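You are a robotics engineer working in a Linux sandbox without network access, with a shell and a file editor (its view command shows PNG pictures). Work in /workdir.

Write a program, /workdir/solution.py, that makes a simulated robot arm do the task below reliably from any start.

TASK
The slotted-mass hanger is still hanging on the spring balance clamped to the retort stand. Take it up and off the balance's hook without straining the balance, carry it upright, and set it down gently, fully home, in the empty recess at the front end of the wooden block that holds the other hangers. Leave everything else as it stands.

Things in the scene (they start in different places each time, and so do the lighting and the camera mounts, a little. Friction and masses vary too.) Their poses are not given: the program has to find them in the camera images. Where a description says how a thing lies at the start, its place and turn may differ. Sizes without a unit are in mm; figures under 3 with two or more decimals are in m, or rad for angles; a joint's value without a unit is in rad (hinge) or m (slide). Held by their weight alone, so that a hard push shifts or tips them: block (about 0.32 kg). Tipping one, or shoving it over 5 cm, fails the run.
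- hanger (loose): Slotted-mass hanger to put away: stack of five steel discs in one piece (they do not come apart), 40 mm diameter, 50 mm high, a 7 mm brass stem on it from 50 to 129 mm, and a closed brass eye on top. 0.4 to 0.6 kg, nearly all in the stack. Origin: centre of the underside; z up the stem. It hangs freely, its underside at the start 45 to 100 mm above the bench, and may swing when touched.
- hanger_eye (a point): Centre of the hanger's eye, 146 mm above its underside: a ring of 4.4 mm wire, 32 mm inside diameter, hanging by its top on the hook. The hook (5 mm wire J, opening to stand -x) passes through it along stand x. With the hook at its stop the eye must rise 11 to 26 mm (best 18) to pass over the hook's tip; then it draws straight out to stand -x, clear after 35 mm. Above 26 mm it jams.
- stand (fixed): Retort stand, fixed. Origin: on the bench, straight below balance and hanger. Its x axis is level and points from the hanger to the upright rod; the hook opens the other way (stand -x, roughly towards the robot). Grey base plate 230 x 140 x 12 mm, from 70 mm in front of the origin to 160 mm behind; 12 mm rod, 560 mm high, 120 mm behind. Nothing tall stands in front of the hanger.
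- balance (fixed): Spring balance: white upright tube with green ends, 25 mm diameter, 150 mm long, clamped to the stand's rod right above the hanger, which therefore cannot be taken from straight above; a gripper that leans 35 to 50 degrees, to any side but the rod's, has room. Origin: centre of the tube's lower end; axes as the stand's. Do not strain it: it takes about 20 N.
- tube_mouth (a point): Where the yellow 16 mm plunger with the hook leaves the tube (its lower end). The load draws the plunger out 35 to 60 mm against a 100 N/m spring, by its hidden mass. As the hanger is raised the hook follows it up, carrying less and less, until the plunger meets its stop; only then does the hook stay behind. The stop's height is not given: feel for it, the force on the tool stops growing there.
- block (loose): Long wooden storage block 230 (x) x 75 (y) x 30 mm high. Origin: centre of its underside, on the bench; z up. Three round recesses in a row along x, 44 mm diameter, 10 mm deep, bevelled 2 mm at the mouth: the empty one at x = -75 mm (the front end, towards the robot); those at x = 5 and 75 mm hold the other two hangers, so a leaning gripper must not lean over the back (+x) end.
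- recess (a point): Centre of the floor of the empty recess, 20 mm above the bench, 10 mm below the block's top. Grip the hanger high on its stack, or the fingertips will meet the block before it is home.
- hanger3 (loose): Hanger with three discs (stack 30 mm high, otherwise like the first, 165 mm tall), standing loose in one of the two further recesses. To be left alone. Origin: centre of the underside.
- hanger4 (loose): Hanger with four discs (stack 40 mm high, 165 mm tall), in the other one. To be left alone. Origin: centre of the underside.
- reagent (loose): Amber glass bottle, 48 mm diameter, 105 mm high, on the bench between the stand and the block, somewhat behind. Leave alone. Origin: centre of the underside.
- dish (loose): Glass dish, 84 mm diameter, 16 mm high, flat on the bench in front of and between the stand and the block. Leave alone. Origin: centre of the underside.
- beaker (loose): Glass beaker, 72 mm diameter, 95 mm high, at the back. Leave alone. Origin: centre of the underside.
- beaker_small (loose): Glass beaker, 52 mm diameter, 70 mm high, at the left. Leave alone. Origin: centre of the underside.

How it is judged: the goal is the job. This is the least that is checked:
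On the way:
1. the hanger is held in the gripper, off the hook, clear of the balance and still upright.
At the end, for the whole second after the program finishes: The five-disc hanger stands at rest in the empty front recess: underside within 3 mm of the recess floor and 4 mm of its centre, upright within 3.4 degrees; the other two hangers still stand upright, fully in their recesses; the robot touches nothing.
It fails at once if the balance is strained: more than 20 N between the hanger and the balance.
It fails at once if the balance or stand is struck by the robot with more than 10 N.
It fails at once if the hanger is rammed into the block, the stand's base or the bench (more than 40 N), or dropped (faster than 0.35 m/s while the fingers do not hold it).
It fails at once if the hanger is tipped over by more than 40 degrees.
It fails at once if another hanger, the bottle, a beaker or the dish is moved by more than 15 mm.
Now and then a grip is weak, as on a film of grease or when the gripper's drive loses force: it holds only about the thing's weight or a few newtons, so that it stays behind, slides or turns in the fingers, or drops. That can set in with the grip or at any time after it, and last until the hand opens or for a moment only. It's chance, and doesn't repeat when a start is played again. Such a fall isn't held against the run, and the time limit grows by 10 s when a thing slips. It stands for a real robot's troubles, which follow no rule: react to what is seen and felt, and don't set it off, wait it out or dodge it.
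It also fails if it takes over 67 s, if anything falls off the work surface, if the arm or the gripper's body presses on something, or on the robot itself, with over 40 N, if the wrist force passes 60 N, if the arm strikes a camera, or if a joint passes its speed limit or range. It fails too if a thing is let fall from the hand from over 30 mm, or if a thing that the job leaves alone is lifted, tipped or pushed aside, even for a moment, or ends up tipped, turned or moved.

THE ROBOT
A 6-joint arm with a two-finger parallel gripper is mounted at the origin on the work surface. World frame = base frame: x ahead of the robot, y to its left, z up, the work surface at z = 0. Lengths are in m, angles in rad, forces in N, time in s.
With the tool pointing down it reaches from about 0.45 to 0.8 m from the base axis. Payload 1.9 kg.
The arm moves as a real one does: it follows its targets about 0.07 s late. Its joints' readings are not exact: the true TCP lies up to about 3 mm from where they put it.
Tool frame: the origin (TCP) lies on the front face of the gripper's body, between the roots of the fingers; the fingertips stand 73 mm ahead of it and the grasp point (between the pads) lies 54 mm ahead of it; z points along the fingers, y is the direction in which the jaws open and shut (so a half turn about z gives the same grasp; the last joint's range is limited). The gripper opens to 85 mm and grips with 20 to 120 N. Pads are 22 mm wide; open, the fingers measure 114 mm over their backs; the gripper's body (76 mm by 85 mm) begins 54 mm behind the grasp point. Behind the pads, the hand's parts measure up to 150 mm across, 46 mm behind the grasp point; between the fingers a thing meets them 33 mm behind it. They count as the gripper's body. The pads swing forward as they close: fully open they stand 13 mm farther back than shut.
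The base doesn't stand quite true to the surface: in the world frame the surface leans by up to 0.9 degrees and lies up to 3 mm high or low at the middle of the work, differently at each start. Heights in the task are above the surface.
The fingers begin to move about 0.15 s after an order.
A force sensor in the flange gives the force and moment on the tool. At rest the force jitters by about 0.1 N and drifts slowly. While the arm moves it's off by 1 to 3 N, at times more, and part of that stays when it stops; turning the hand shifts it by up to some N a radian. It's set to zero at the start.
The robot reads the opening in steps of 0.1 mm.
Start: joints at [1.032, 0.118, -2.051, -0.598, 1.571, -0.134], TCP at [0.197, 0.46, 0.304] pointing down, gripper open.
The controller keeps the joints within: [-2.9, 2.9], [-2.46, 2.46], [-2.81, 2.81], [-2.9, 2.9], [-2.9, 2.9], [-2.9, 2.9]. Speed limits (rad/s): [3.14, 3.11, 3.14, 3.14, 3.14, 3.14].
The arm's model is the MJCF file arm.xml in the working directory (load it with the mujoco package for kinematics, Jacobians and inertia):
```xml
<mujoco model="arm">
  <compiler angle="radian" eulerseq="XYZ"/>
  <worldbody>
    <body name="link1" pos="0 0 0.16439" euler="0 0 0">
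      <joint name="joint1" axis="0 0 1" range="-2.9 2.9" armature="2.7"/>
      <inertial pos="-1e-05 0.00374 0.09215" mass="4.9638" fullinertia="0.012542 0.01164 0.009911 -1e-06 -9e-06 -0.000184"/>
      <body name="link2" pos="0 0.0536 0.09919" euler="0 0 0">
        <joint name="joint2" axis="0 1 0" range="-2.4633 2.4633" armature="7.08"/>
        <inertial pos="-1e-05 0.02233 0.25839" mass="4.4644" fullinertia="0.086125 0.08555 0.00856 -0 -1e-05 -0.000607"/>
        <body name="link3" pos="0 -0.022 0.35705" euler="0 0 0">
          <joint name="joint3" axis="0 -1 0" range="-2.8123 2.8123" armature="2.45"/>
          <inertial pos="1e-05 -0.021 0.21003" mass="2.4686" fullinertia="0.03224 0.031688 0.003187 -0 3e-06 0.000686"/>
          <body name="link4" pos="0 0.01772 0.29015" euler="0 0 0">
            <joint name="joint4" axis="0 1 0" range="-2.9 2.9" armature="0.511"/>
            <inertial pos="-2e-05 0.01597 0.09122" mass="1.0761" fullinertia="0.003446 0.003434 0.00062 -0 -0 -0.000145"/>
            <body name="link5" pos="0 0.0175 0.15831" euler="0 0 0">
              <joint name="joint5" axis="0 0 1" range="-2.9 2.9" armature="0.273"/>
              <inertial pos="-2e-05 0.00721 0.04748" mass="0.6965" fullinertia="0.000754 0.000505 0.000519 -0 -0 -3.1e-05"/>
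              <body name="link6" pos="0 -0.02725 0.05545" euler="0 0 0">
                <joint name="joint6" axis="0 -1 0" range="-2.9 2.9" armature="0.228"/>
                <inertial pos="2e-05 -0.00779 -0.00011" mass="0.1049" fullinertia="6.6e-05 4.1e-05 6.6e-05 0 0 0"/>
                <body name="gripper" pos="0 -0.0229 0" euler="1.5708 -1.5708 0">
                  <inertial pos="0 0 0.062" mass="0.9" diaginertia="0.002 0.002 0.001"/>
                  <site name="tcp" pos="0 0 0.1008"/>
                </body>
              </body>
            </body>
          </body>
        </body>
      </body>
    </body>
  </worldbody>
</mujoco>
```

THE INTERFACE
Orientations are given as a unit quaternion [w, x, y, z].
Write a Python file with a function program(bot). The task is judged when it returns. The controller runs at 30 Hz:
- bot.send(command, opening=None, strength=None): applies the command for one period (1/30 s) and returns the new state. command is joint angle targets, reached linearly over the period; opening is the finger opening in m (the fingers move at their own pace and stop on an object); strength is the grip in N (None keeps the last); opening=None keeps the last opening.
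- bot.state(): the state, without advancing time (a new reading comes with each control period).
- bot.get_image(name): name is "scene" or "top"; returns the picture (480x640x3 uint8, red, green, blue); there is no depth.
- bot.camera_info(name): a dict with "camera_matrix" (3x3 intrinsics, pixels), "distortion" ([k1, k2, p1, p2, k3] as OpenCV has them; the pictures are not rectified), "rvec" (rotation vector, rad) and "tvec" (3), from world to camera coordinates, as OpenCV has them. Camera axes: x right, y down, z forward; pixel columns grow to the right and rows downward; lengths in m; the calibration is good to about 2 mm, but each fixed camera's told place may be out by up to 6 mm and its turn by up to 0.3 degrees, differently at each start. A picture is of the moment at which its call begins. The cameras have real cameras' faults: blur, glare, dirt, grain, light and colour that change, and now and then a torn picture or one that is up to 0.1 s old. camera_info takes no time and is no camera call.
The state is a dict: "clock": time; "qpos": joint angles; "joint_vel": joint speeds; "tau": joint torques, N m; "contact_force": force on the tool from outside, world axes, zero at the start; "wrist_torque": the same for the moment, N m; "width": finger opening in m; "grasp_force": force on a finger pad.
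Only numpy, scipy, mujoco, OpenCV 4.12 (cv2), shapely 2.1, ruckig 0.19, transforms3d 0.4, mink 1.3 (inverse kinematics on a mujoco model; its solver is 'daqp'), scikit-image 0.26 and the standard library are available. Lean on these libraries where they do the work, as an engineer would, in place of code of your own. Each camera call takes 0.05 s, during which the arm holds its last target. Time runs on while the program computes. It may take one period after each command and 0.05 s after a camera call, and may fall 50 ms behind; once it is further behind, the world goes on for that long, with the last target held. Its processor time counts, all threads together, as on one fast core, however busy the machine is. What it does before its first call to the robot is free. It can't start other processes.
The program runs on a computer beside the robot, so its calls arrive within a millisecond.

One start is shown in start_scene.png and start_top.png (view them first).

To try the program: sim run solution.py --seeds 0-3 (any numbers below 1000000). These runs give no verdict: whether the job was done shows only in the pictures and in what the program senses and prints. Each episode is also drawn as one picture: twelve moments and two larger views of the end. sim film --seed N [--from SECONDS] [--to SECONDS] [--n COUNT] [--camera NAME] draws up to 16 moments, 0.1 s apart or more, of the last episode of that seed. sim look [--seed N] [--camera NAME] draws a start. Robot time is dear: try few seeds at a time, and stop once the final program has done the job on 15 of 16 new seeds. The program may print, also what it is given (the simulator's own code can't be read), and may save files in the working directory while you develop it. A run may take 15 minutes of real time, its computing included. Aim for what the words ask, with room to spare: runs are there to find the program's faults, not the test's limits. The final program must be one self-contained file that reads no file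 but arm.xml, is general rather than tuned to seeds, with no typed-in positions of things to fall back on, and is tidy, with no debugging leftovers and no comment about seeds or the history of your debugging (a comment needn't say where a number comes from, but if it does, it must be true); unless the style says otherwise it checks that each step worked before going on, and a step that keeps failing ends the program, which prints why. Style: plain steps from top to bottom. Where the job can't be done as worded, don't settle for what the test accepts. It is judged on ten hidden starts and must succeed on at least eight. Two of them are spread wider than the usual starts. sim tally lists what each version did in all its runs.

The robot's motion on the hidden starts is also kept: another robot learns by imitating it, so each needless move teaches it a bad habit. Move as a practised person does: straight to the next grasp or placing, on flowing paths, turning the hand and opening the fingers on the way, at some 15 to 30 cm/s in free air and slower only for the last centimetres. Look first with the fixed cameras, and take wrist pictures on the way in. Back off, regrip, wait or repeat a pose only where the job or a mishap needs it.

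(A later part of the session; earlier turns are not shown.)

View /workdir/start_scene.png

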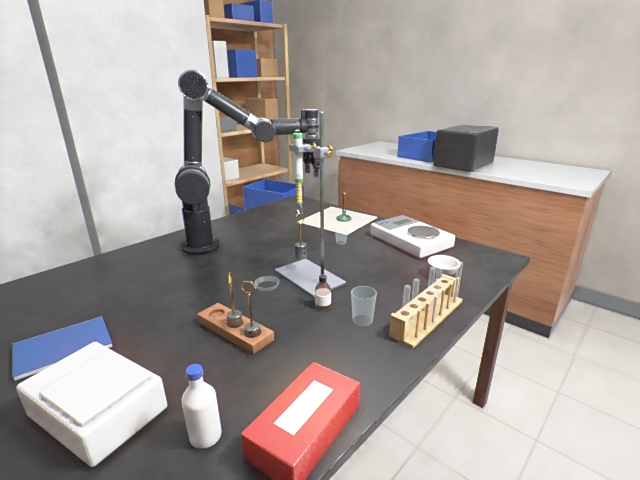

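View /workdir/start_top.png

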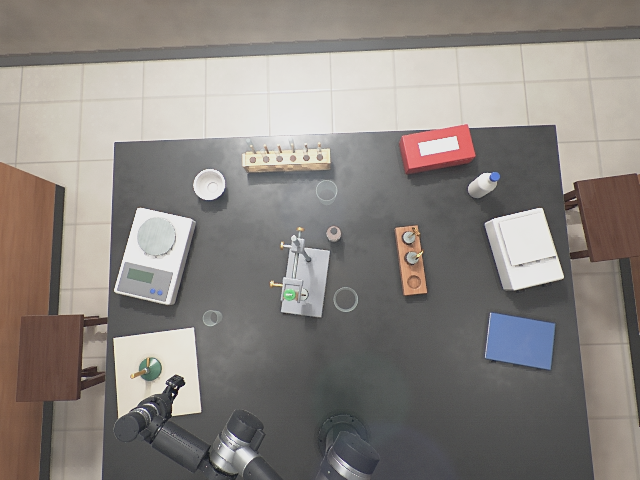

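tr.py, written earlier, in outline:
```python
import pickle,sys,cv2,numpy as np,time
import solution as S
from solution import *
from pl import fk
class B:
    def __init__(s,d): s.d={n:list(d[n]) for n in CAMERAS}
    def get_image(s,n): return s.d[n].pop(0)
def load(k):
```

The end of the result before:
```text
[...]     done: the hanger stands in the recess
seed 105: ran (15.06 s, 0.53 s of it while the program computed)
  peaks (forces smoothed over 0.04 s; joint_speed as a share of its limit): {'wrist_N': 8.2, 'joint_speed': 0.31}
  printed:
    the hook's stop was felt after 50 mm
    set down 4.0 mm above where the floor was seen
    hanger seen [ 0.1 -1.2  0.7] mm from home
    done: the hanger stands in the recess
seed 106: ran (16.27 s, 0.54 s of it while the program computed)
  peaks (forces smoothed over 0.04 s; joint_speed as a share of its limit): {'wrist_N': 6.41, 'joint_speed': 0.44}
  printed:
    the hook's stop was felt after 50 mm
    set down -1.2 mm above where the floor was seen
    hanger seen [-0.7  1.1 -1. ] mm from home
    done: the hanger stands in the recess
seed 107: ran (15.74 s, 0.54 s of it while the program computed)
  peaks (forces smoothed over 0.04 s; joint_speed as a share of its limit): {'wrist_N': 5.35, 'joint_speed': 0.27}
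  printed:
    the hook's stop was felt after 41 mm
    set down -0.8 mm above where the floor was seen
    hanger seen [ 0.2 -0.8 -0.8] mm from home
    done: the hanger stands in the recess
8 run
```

```bash
cd /workdir; sim run solution.py --seeds 108-115 | grep -v drawn; ls pics | grep -E "_1[01][0-9].png"; cp pics/film_*_105.png pics/a.png
```

View /workdir/pics/a.png

```text
seed 108: ran (15.34 s, 0.54 s of it while the program computed)
  peaks (forces smoothed over 0.04 s; joint_speed as a share of its limit): {'wrist_N': 4.86, 'joint_speed': 0.4}
  printed:
    the hook's stop was felt after 38 mm
    set down -0.5 mm above where the floor was seen
    hanger seen [ 0.5 -1.3 -0.7] mm from home
    done: the hanger stands in the recess
seed 109: ran (16.07 s, 0.57 s of it while the program computed)
  peaks (forces smoothed over 0.04 s; joint_speed as a share of its limit): {'wrist_N': 5.13, 'joint_speed': 0.41}
  printed:
    the hook's stop was felt after 41 mm
    set down 0.0 mm above where the floor was seen
    hanger seen [ 0.3 -0.5 -1.3] mm from home
    done: the hanger stands in the recess
seed 110: ran (15.99 s, 0.49 s of it while the program computed)
  peaks (forces smoothed over 0.04 s; joint_speed as a share of its limit): {'wrist_N': 6.82, 'joint_speed': 0.56}
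  printed:
    the hook's stop was felt after 54 mm
    set down -1.8 mm above where the floor was seen
    hanger seen [ 0.1 -0.5 -2.4] mm from home
    done: the hanger stands in the recess
seed 111: ran (14.96 s, 0.53 s of it while the program computed)
  peaks (forces smoothed over 0.04 s; joint_speed as a share of its limit): {'wrist_N': 5.5, 'joint_speed': 0.48}
  printed:
    the hook's stop was felt after 47 mm
    set down 0.6 mm above where the floor was seen
    hanger seen [-0.3  0.2 -0.3] mm from home
    done: the hanger stands in the recess
seed 112: ran (15.45 s, 0.55 s of it while the program computed)
  peaks (forces smoothed over 0.04 s; joint_speed as a share of its limit): {'wrist_N': 6.88, 'joint_speed': 0.3}
  printed:
    the hook's stop was felt after 56 mm
    set down 0.9 mm above where the floor was seen
    hanger seen [ 0.1 -2.2 -0.5] mm from home
    done: the hanger stands in the recess
seed 113: ran (14.08 s, 0.52 s of it while the program computed)
  peaks (forces smoothed over 0.04 s; joint_speed as a share of its limit): {'wrist_N': 6.34, 'joint_speed': 0.47}
  printed:
    the hook's stop was felt after 36 mm
    set down -0.3 mm above where the floor was seen
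    hanger seen [-0.2 -0.1  0.3] mm from home
    done: the hanger stands in the recess
seed 114: ran (15.5 s, 0.53 s of it while the program computed)
  peaks (forces smoothed over 0.04 s; joint_speed as a share of its limit): {'wrist_N': 4.83, 'joint_speed': 0.4}
  printed:
    the hook's stop was felt after 38 mm
    set down -1.0 mm above where the floor was seen
    hanger seen [ 0.5  0.4 -0.8] mm from home
    done: the hanger stands in the recess
seed 115: ran (15.01 s, 0.54 s of it while the program computed)
  peaks (forces smoothed over 0.04 s; joint_speed as a share of its limit): {'wrist_N': 4.95, 'joint_speed': 0.41}
  printed:
    the hook's stop was felt after 42 mm
    set down 2.0 mm above where the floor was seen
    hanger seen [ 0.3 -0.  -1.7] mm from home
    done: the hanger stands in the recess
8 run
film_68_100.png
film_68_101.png
film_68_102.png
film_68_103.png
film_68_104.png
film_68_105.png
film_68_106.png
film_68_107.png
film_76_108.png
film_76_109.png
film_76_110.png
film_76_111.png
film_76_112.png
film_76_113.png
film_76_114.png
film_76_115.png
```

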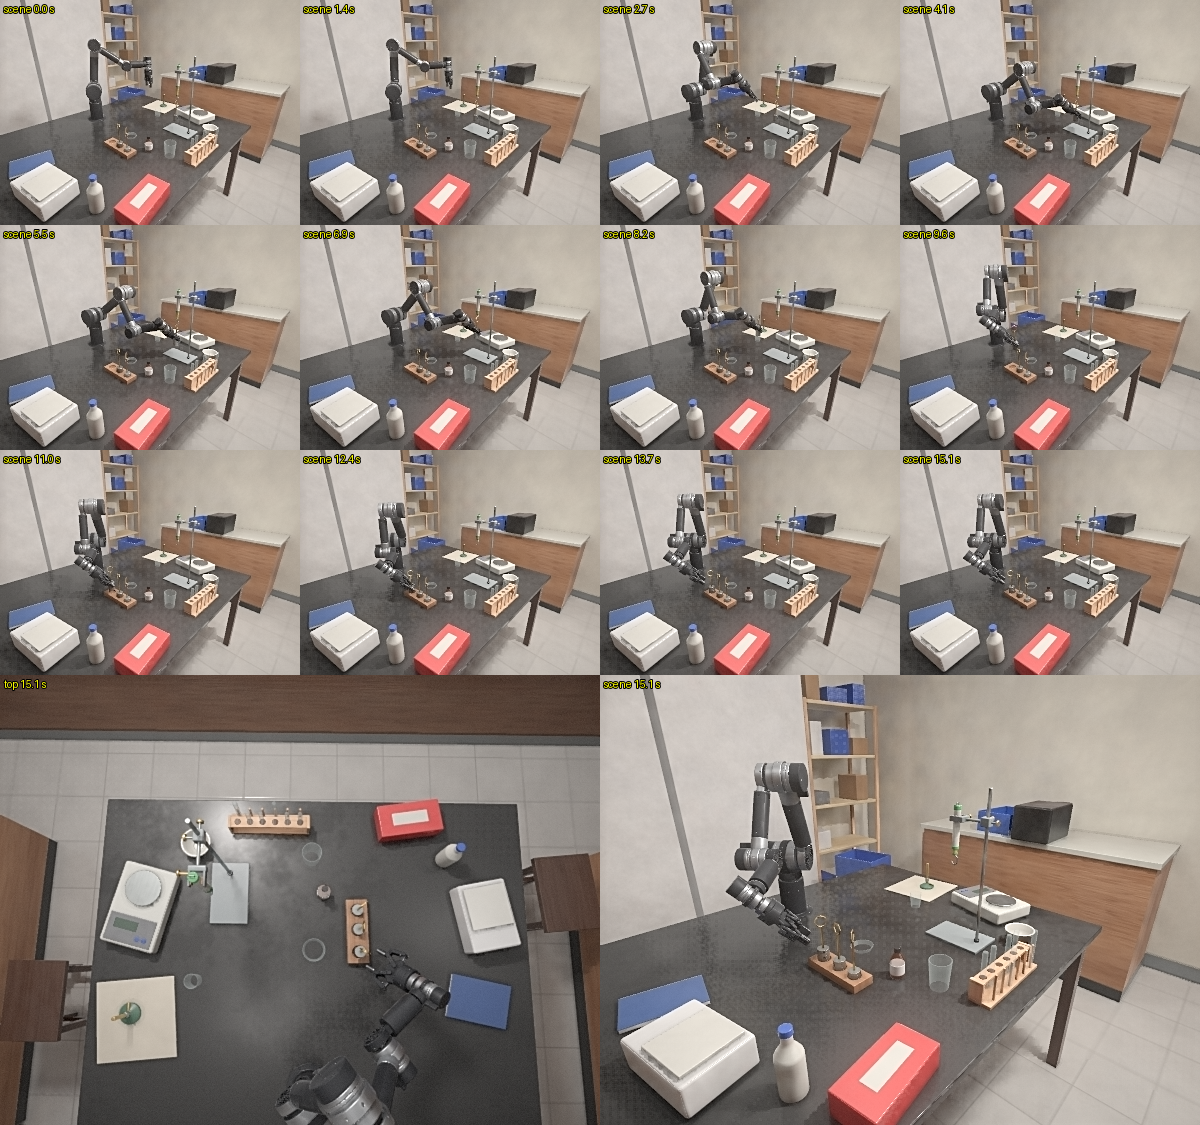

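```bash
cd /workdir; python - <<'E'
import cv2,glob,numpy as np
T=[];D=[]
for s in range(100,116):
    im=cv2.imread(glob.glob(f'pics/film_*_{s}.png')[0])
    T.append(cv2.resize(im[860:1030,770:1000],None,fx=2,fy=2,interpolation=cv2.INTER_CUBIC))
    a,b=im[:225,:300],im[450:675,900:]
    D.append(cv2.resize(np.clip(cv2.absdiff(a,b)[80:185,80:230].astype(int)*4,0,255).astype(np.uint8),(460,322)))
g=lambda L:np.vstack([np.hstack(L[i:i+4]) for i in range(0,16,4)])
cv2.imwrite('pics/a.png',g(T));cv2.imwrite('pics/b.png',g(D))
E
sim tally | tail -15; grep -n -i "seed\|DBG\|debug" solution.py; wc -l solution.py
```

View /workdir/pics/a.png

View /workdir/pics/b.png

```text
version 1, grab.py: 8 runs, on seeds 0-7; peak wrist force 0 N, highest fall 0 mm, largest shift of a thing to be left alone 0 mm
version 2, t1.py: 2 runs, on seeds 0-1; peak wrist force 10 N, highest fall 0 mm, largest shift of a thing to be left alone 1 mm
version 3, dev.py: 4 runs, on seeds 0-3; peak wrist force 8 N, highest fall 0 mm, largest shift of a thing to be left alone 0 mm
version 4, dev.py: 6 runs, on seeds 2,4-8; peak wrist force 9 N, highest fall 0 mm, largest shift of a thing to be left alone 1 mm
version 5, dev.py: 1 runs, on seeds 8; peak wrist force 7 N, highest fall 3 mm, largest shift of a thing to be left alone 2 mm
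version 6, dev.py: 2 runs, on seeds 9-10; peak wrist force 6 N, highest fall 92 mm, largest shift of a thing to be left alone 120 mm
version 7, grab.py: 30 runs, on seeds 11-40; peak wrist force 0 N, highest fall 0 mm, largest shift of a thing to be left alone 0 mm
version 8, dev.py: 3 runs, on seeds 9,16,39; peak wrist force 12 N, highest fall 0 mm, largest shift of a thing to be left alone 1 mm
version 9, dev.py: 3 runs, on seeds 9,12,25; peak wrist force 12 N, highest fall 0 mm, largest shift of a thing to be left alone 0 mm
version 10, dev.py: 1 runs, on seeds 34; peak wrist force 14 N, highest fall 7 mm, largest shift of a thing to be left alone 0 mm
version 11, solution.py as it stands: 16 runs, on seeds 100-115; peak wrist force 8 N, highest fall 0 mm, largest shift of a thing to be left alone 0 mm
747 solution.py
```

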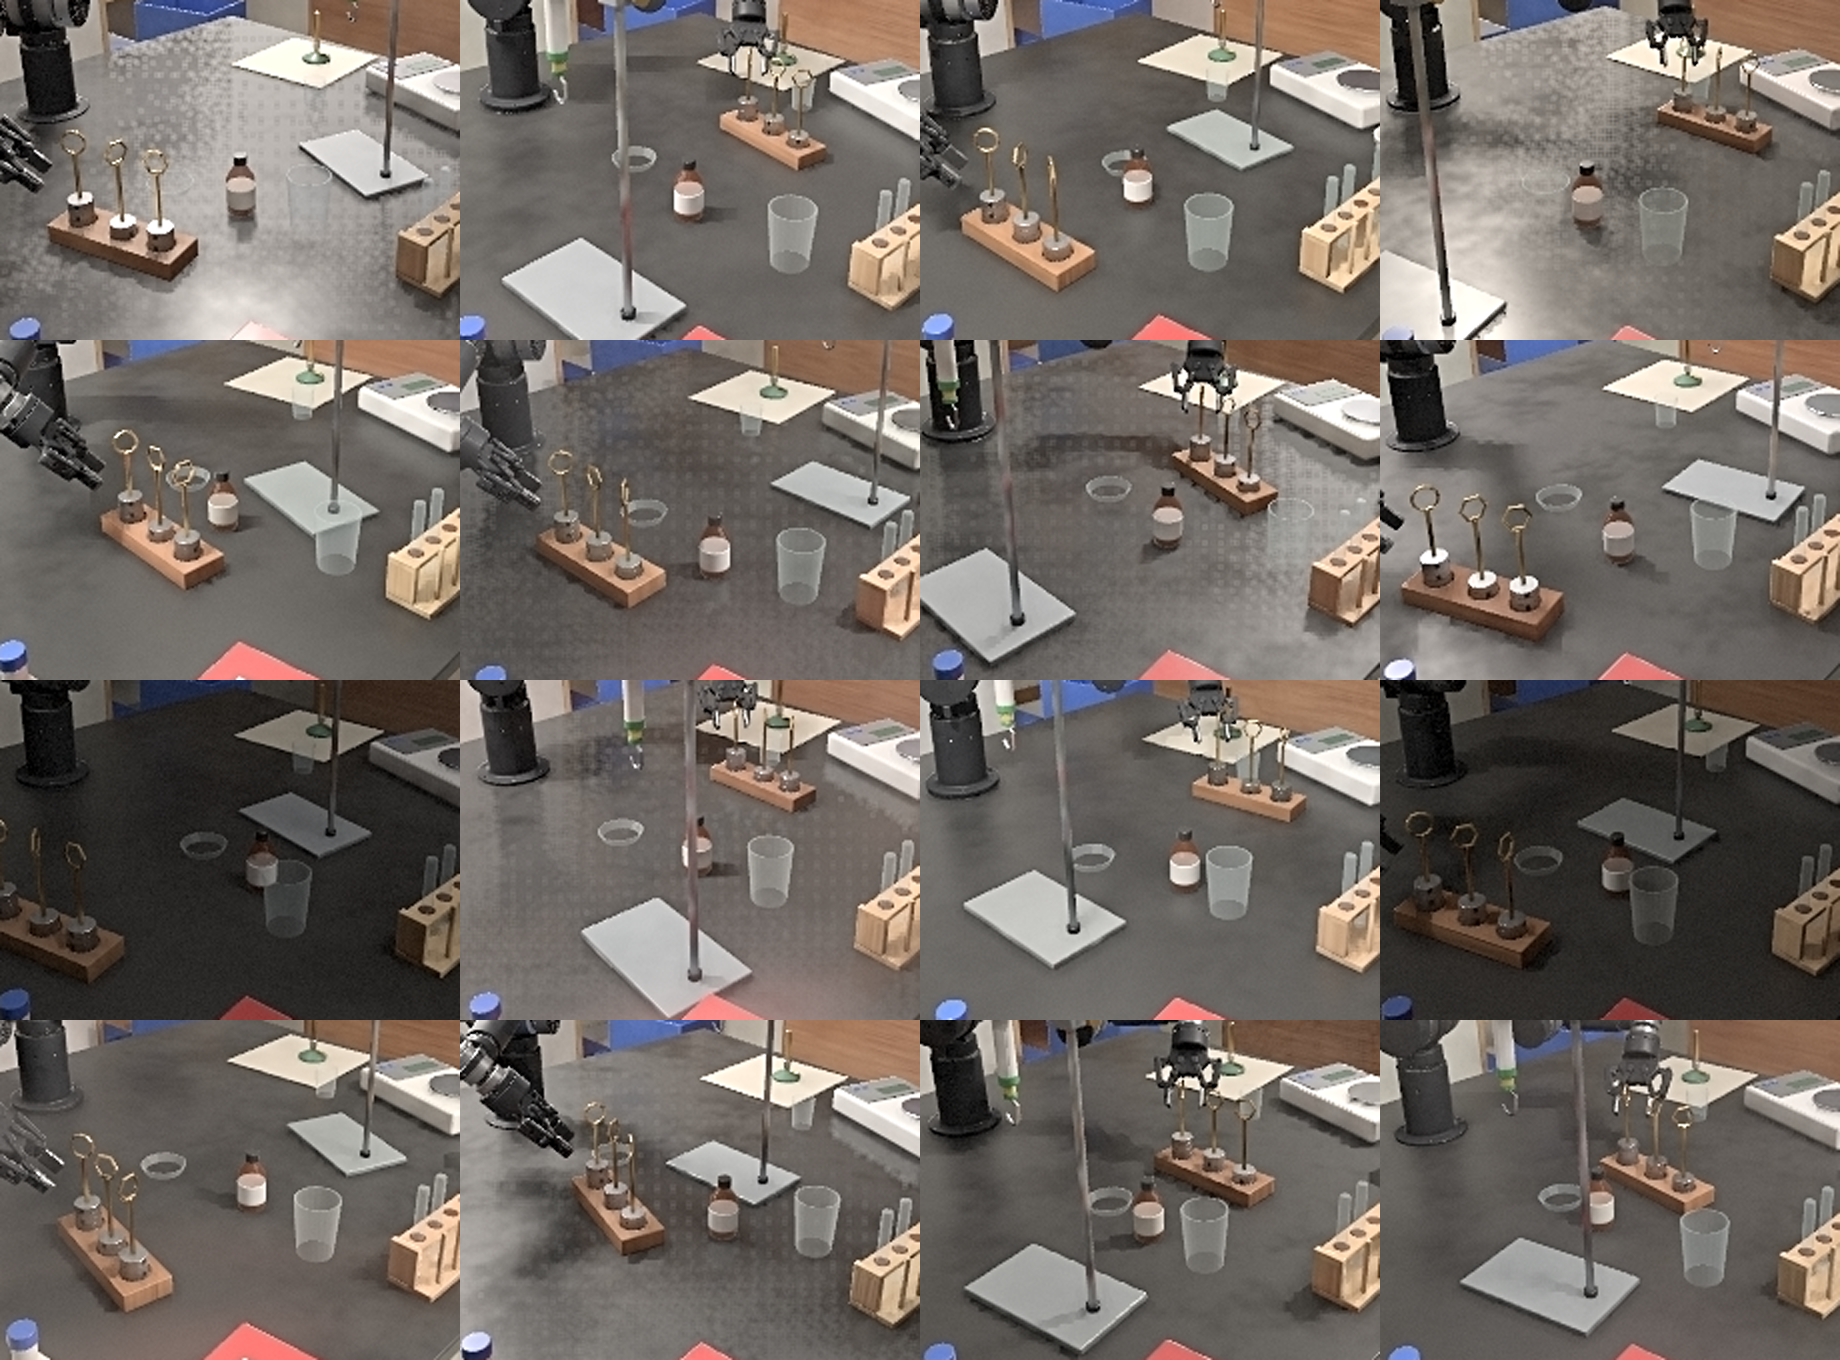

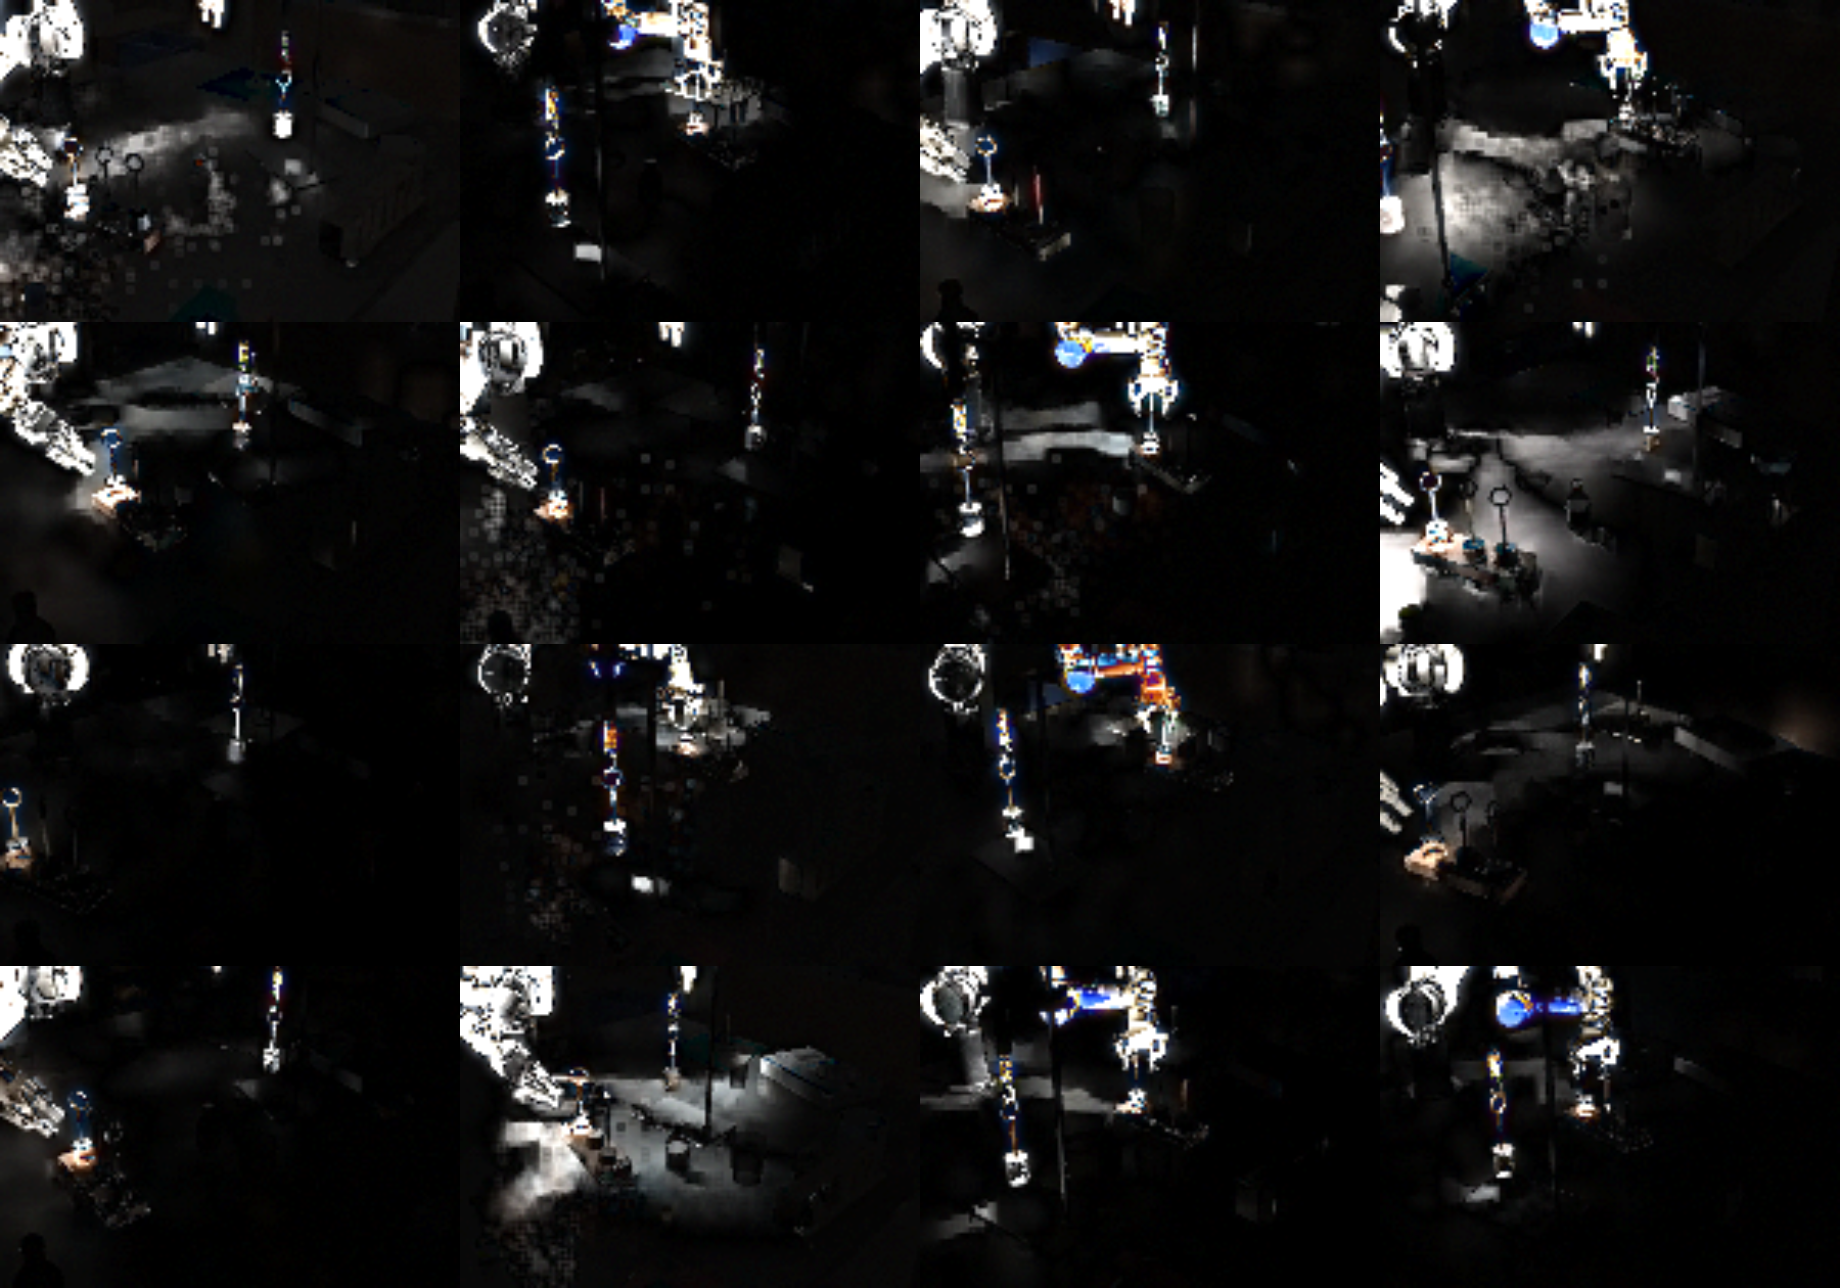

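```bash
cd /workdir; python - <<'E'
from tr import *
d,G=load('2726');print([round(g['st']['clock'],1) for g in G])
f=lambda g,n,sl:cv2.resize(np.median(g[n],0).astype(np.uint8)[sl][...,::-1],None,fx=3,fy=3,interpolation=cv2.INTER_CUBIC)
cv2.imwrite('pics/t.png',np.hstack([np.vstack([f(G[i],'top',np.s_[220:350,230:420]),f(G[i],'scene',np.s_[200:340,190:380])]) for i in(0,3,-1)]))
E
```

View /workdir/pics/t.png

```text
[0.1, 4.8, 6.5, 10.9, 14.8, 17.4, 20.8]
```

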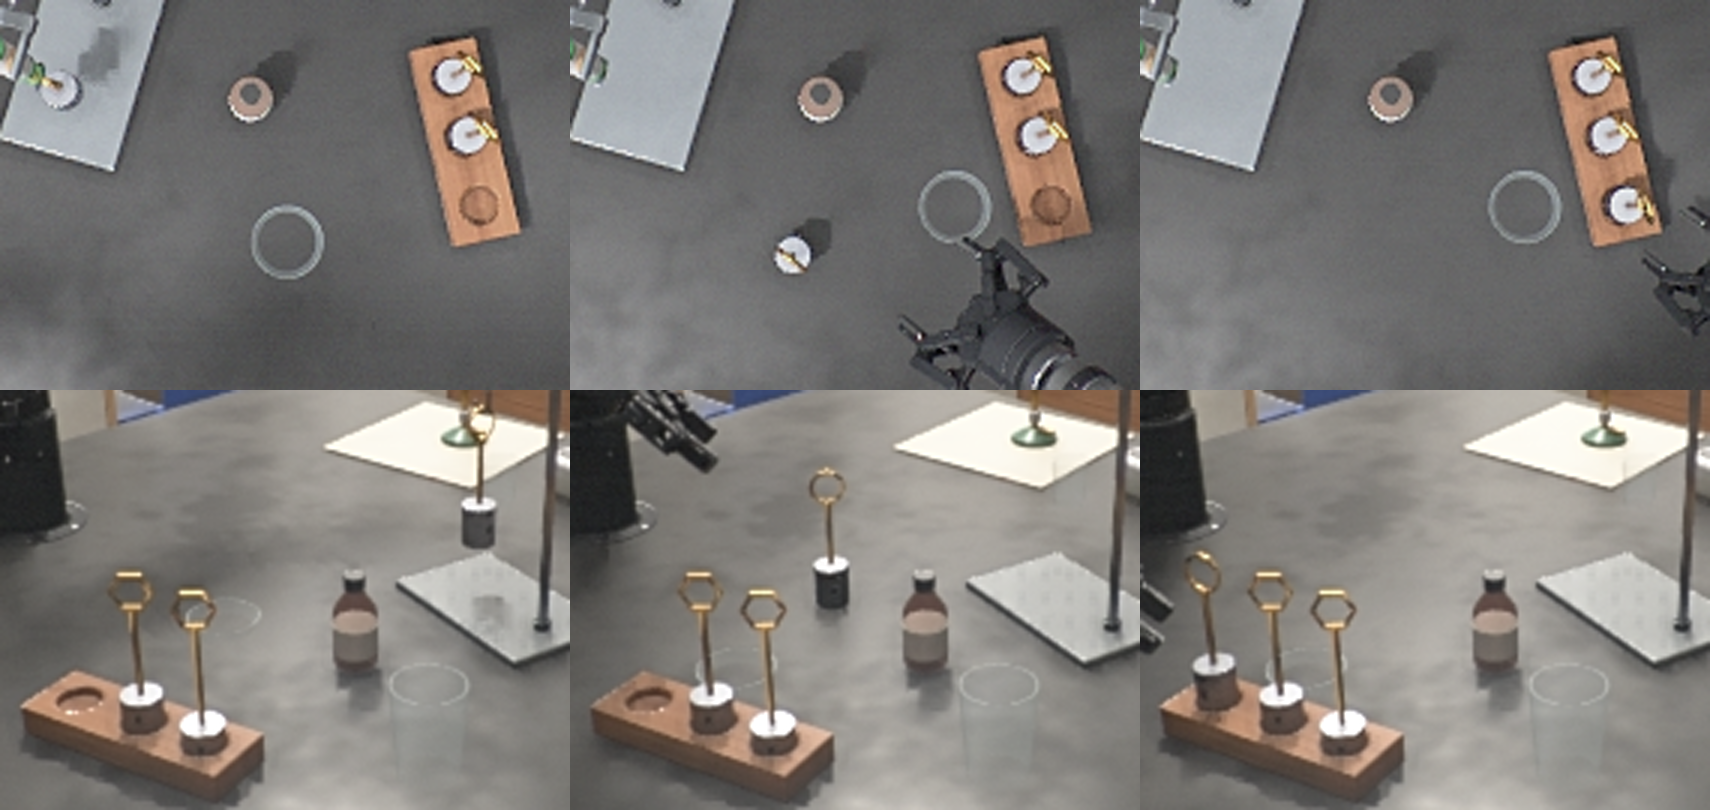

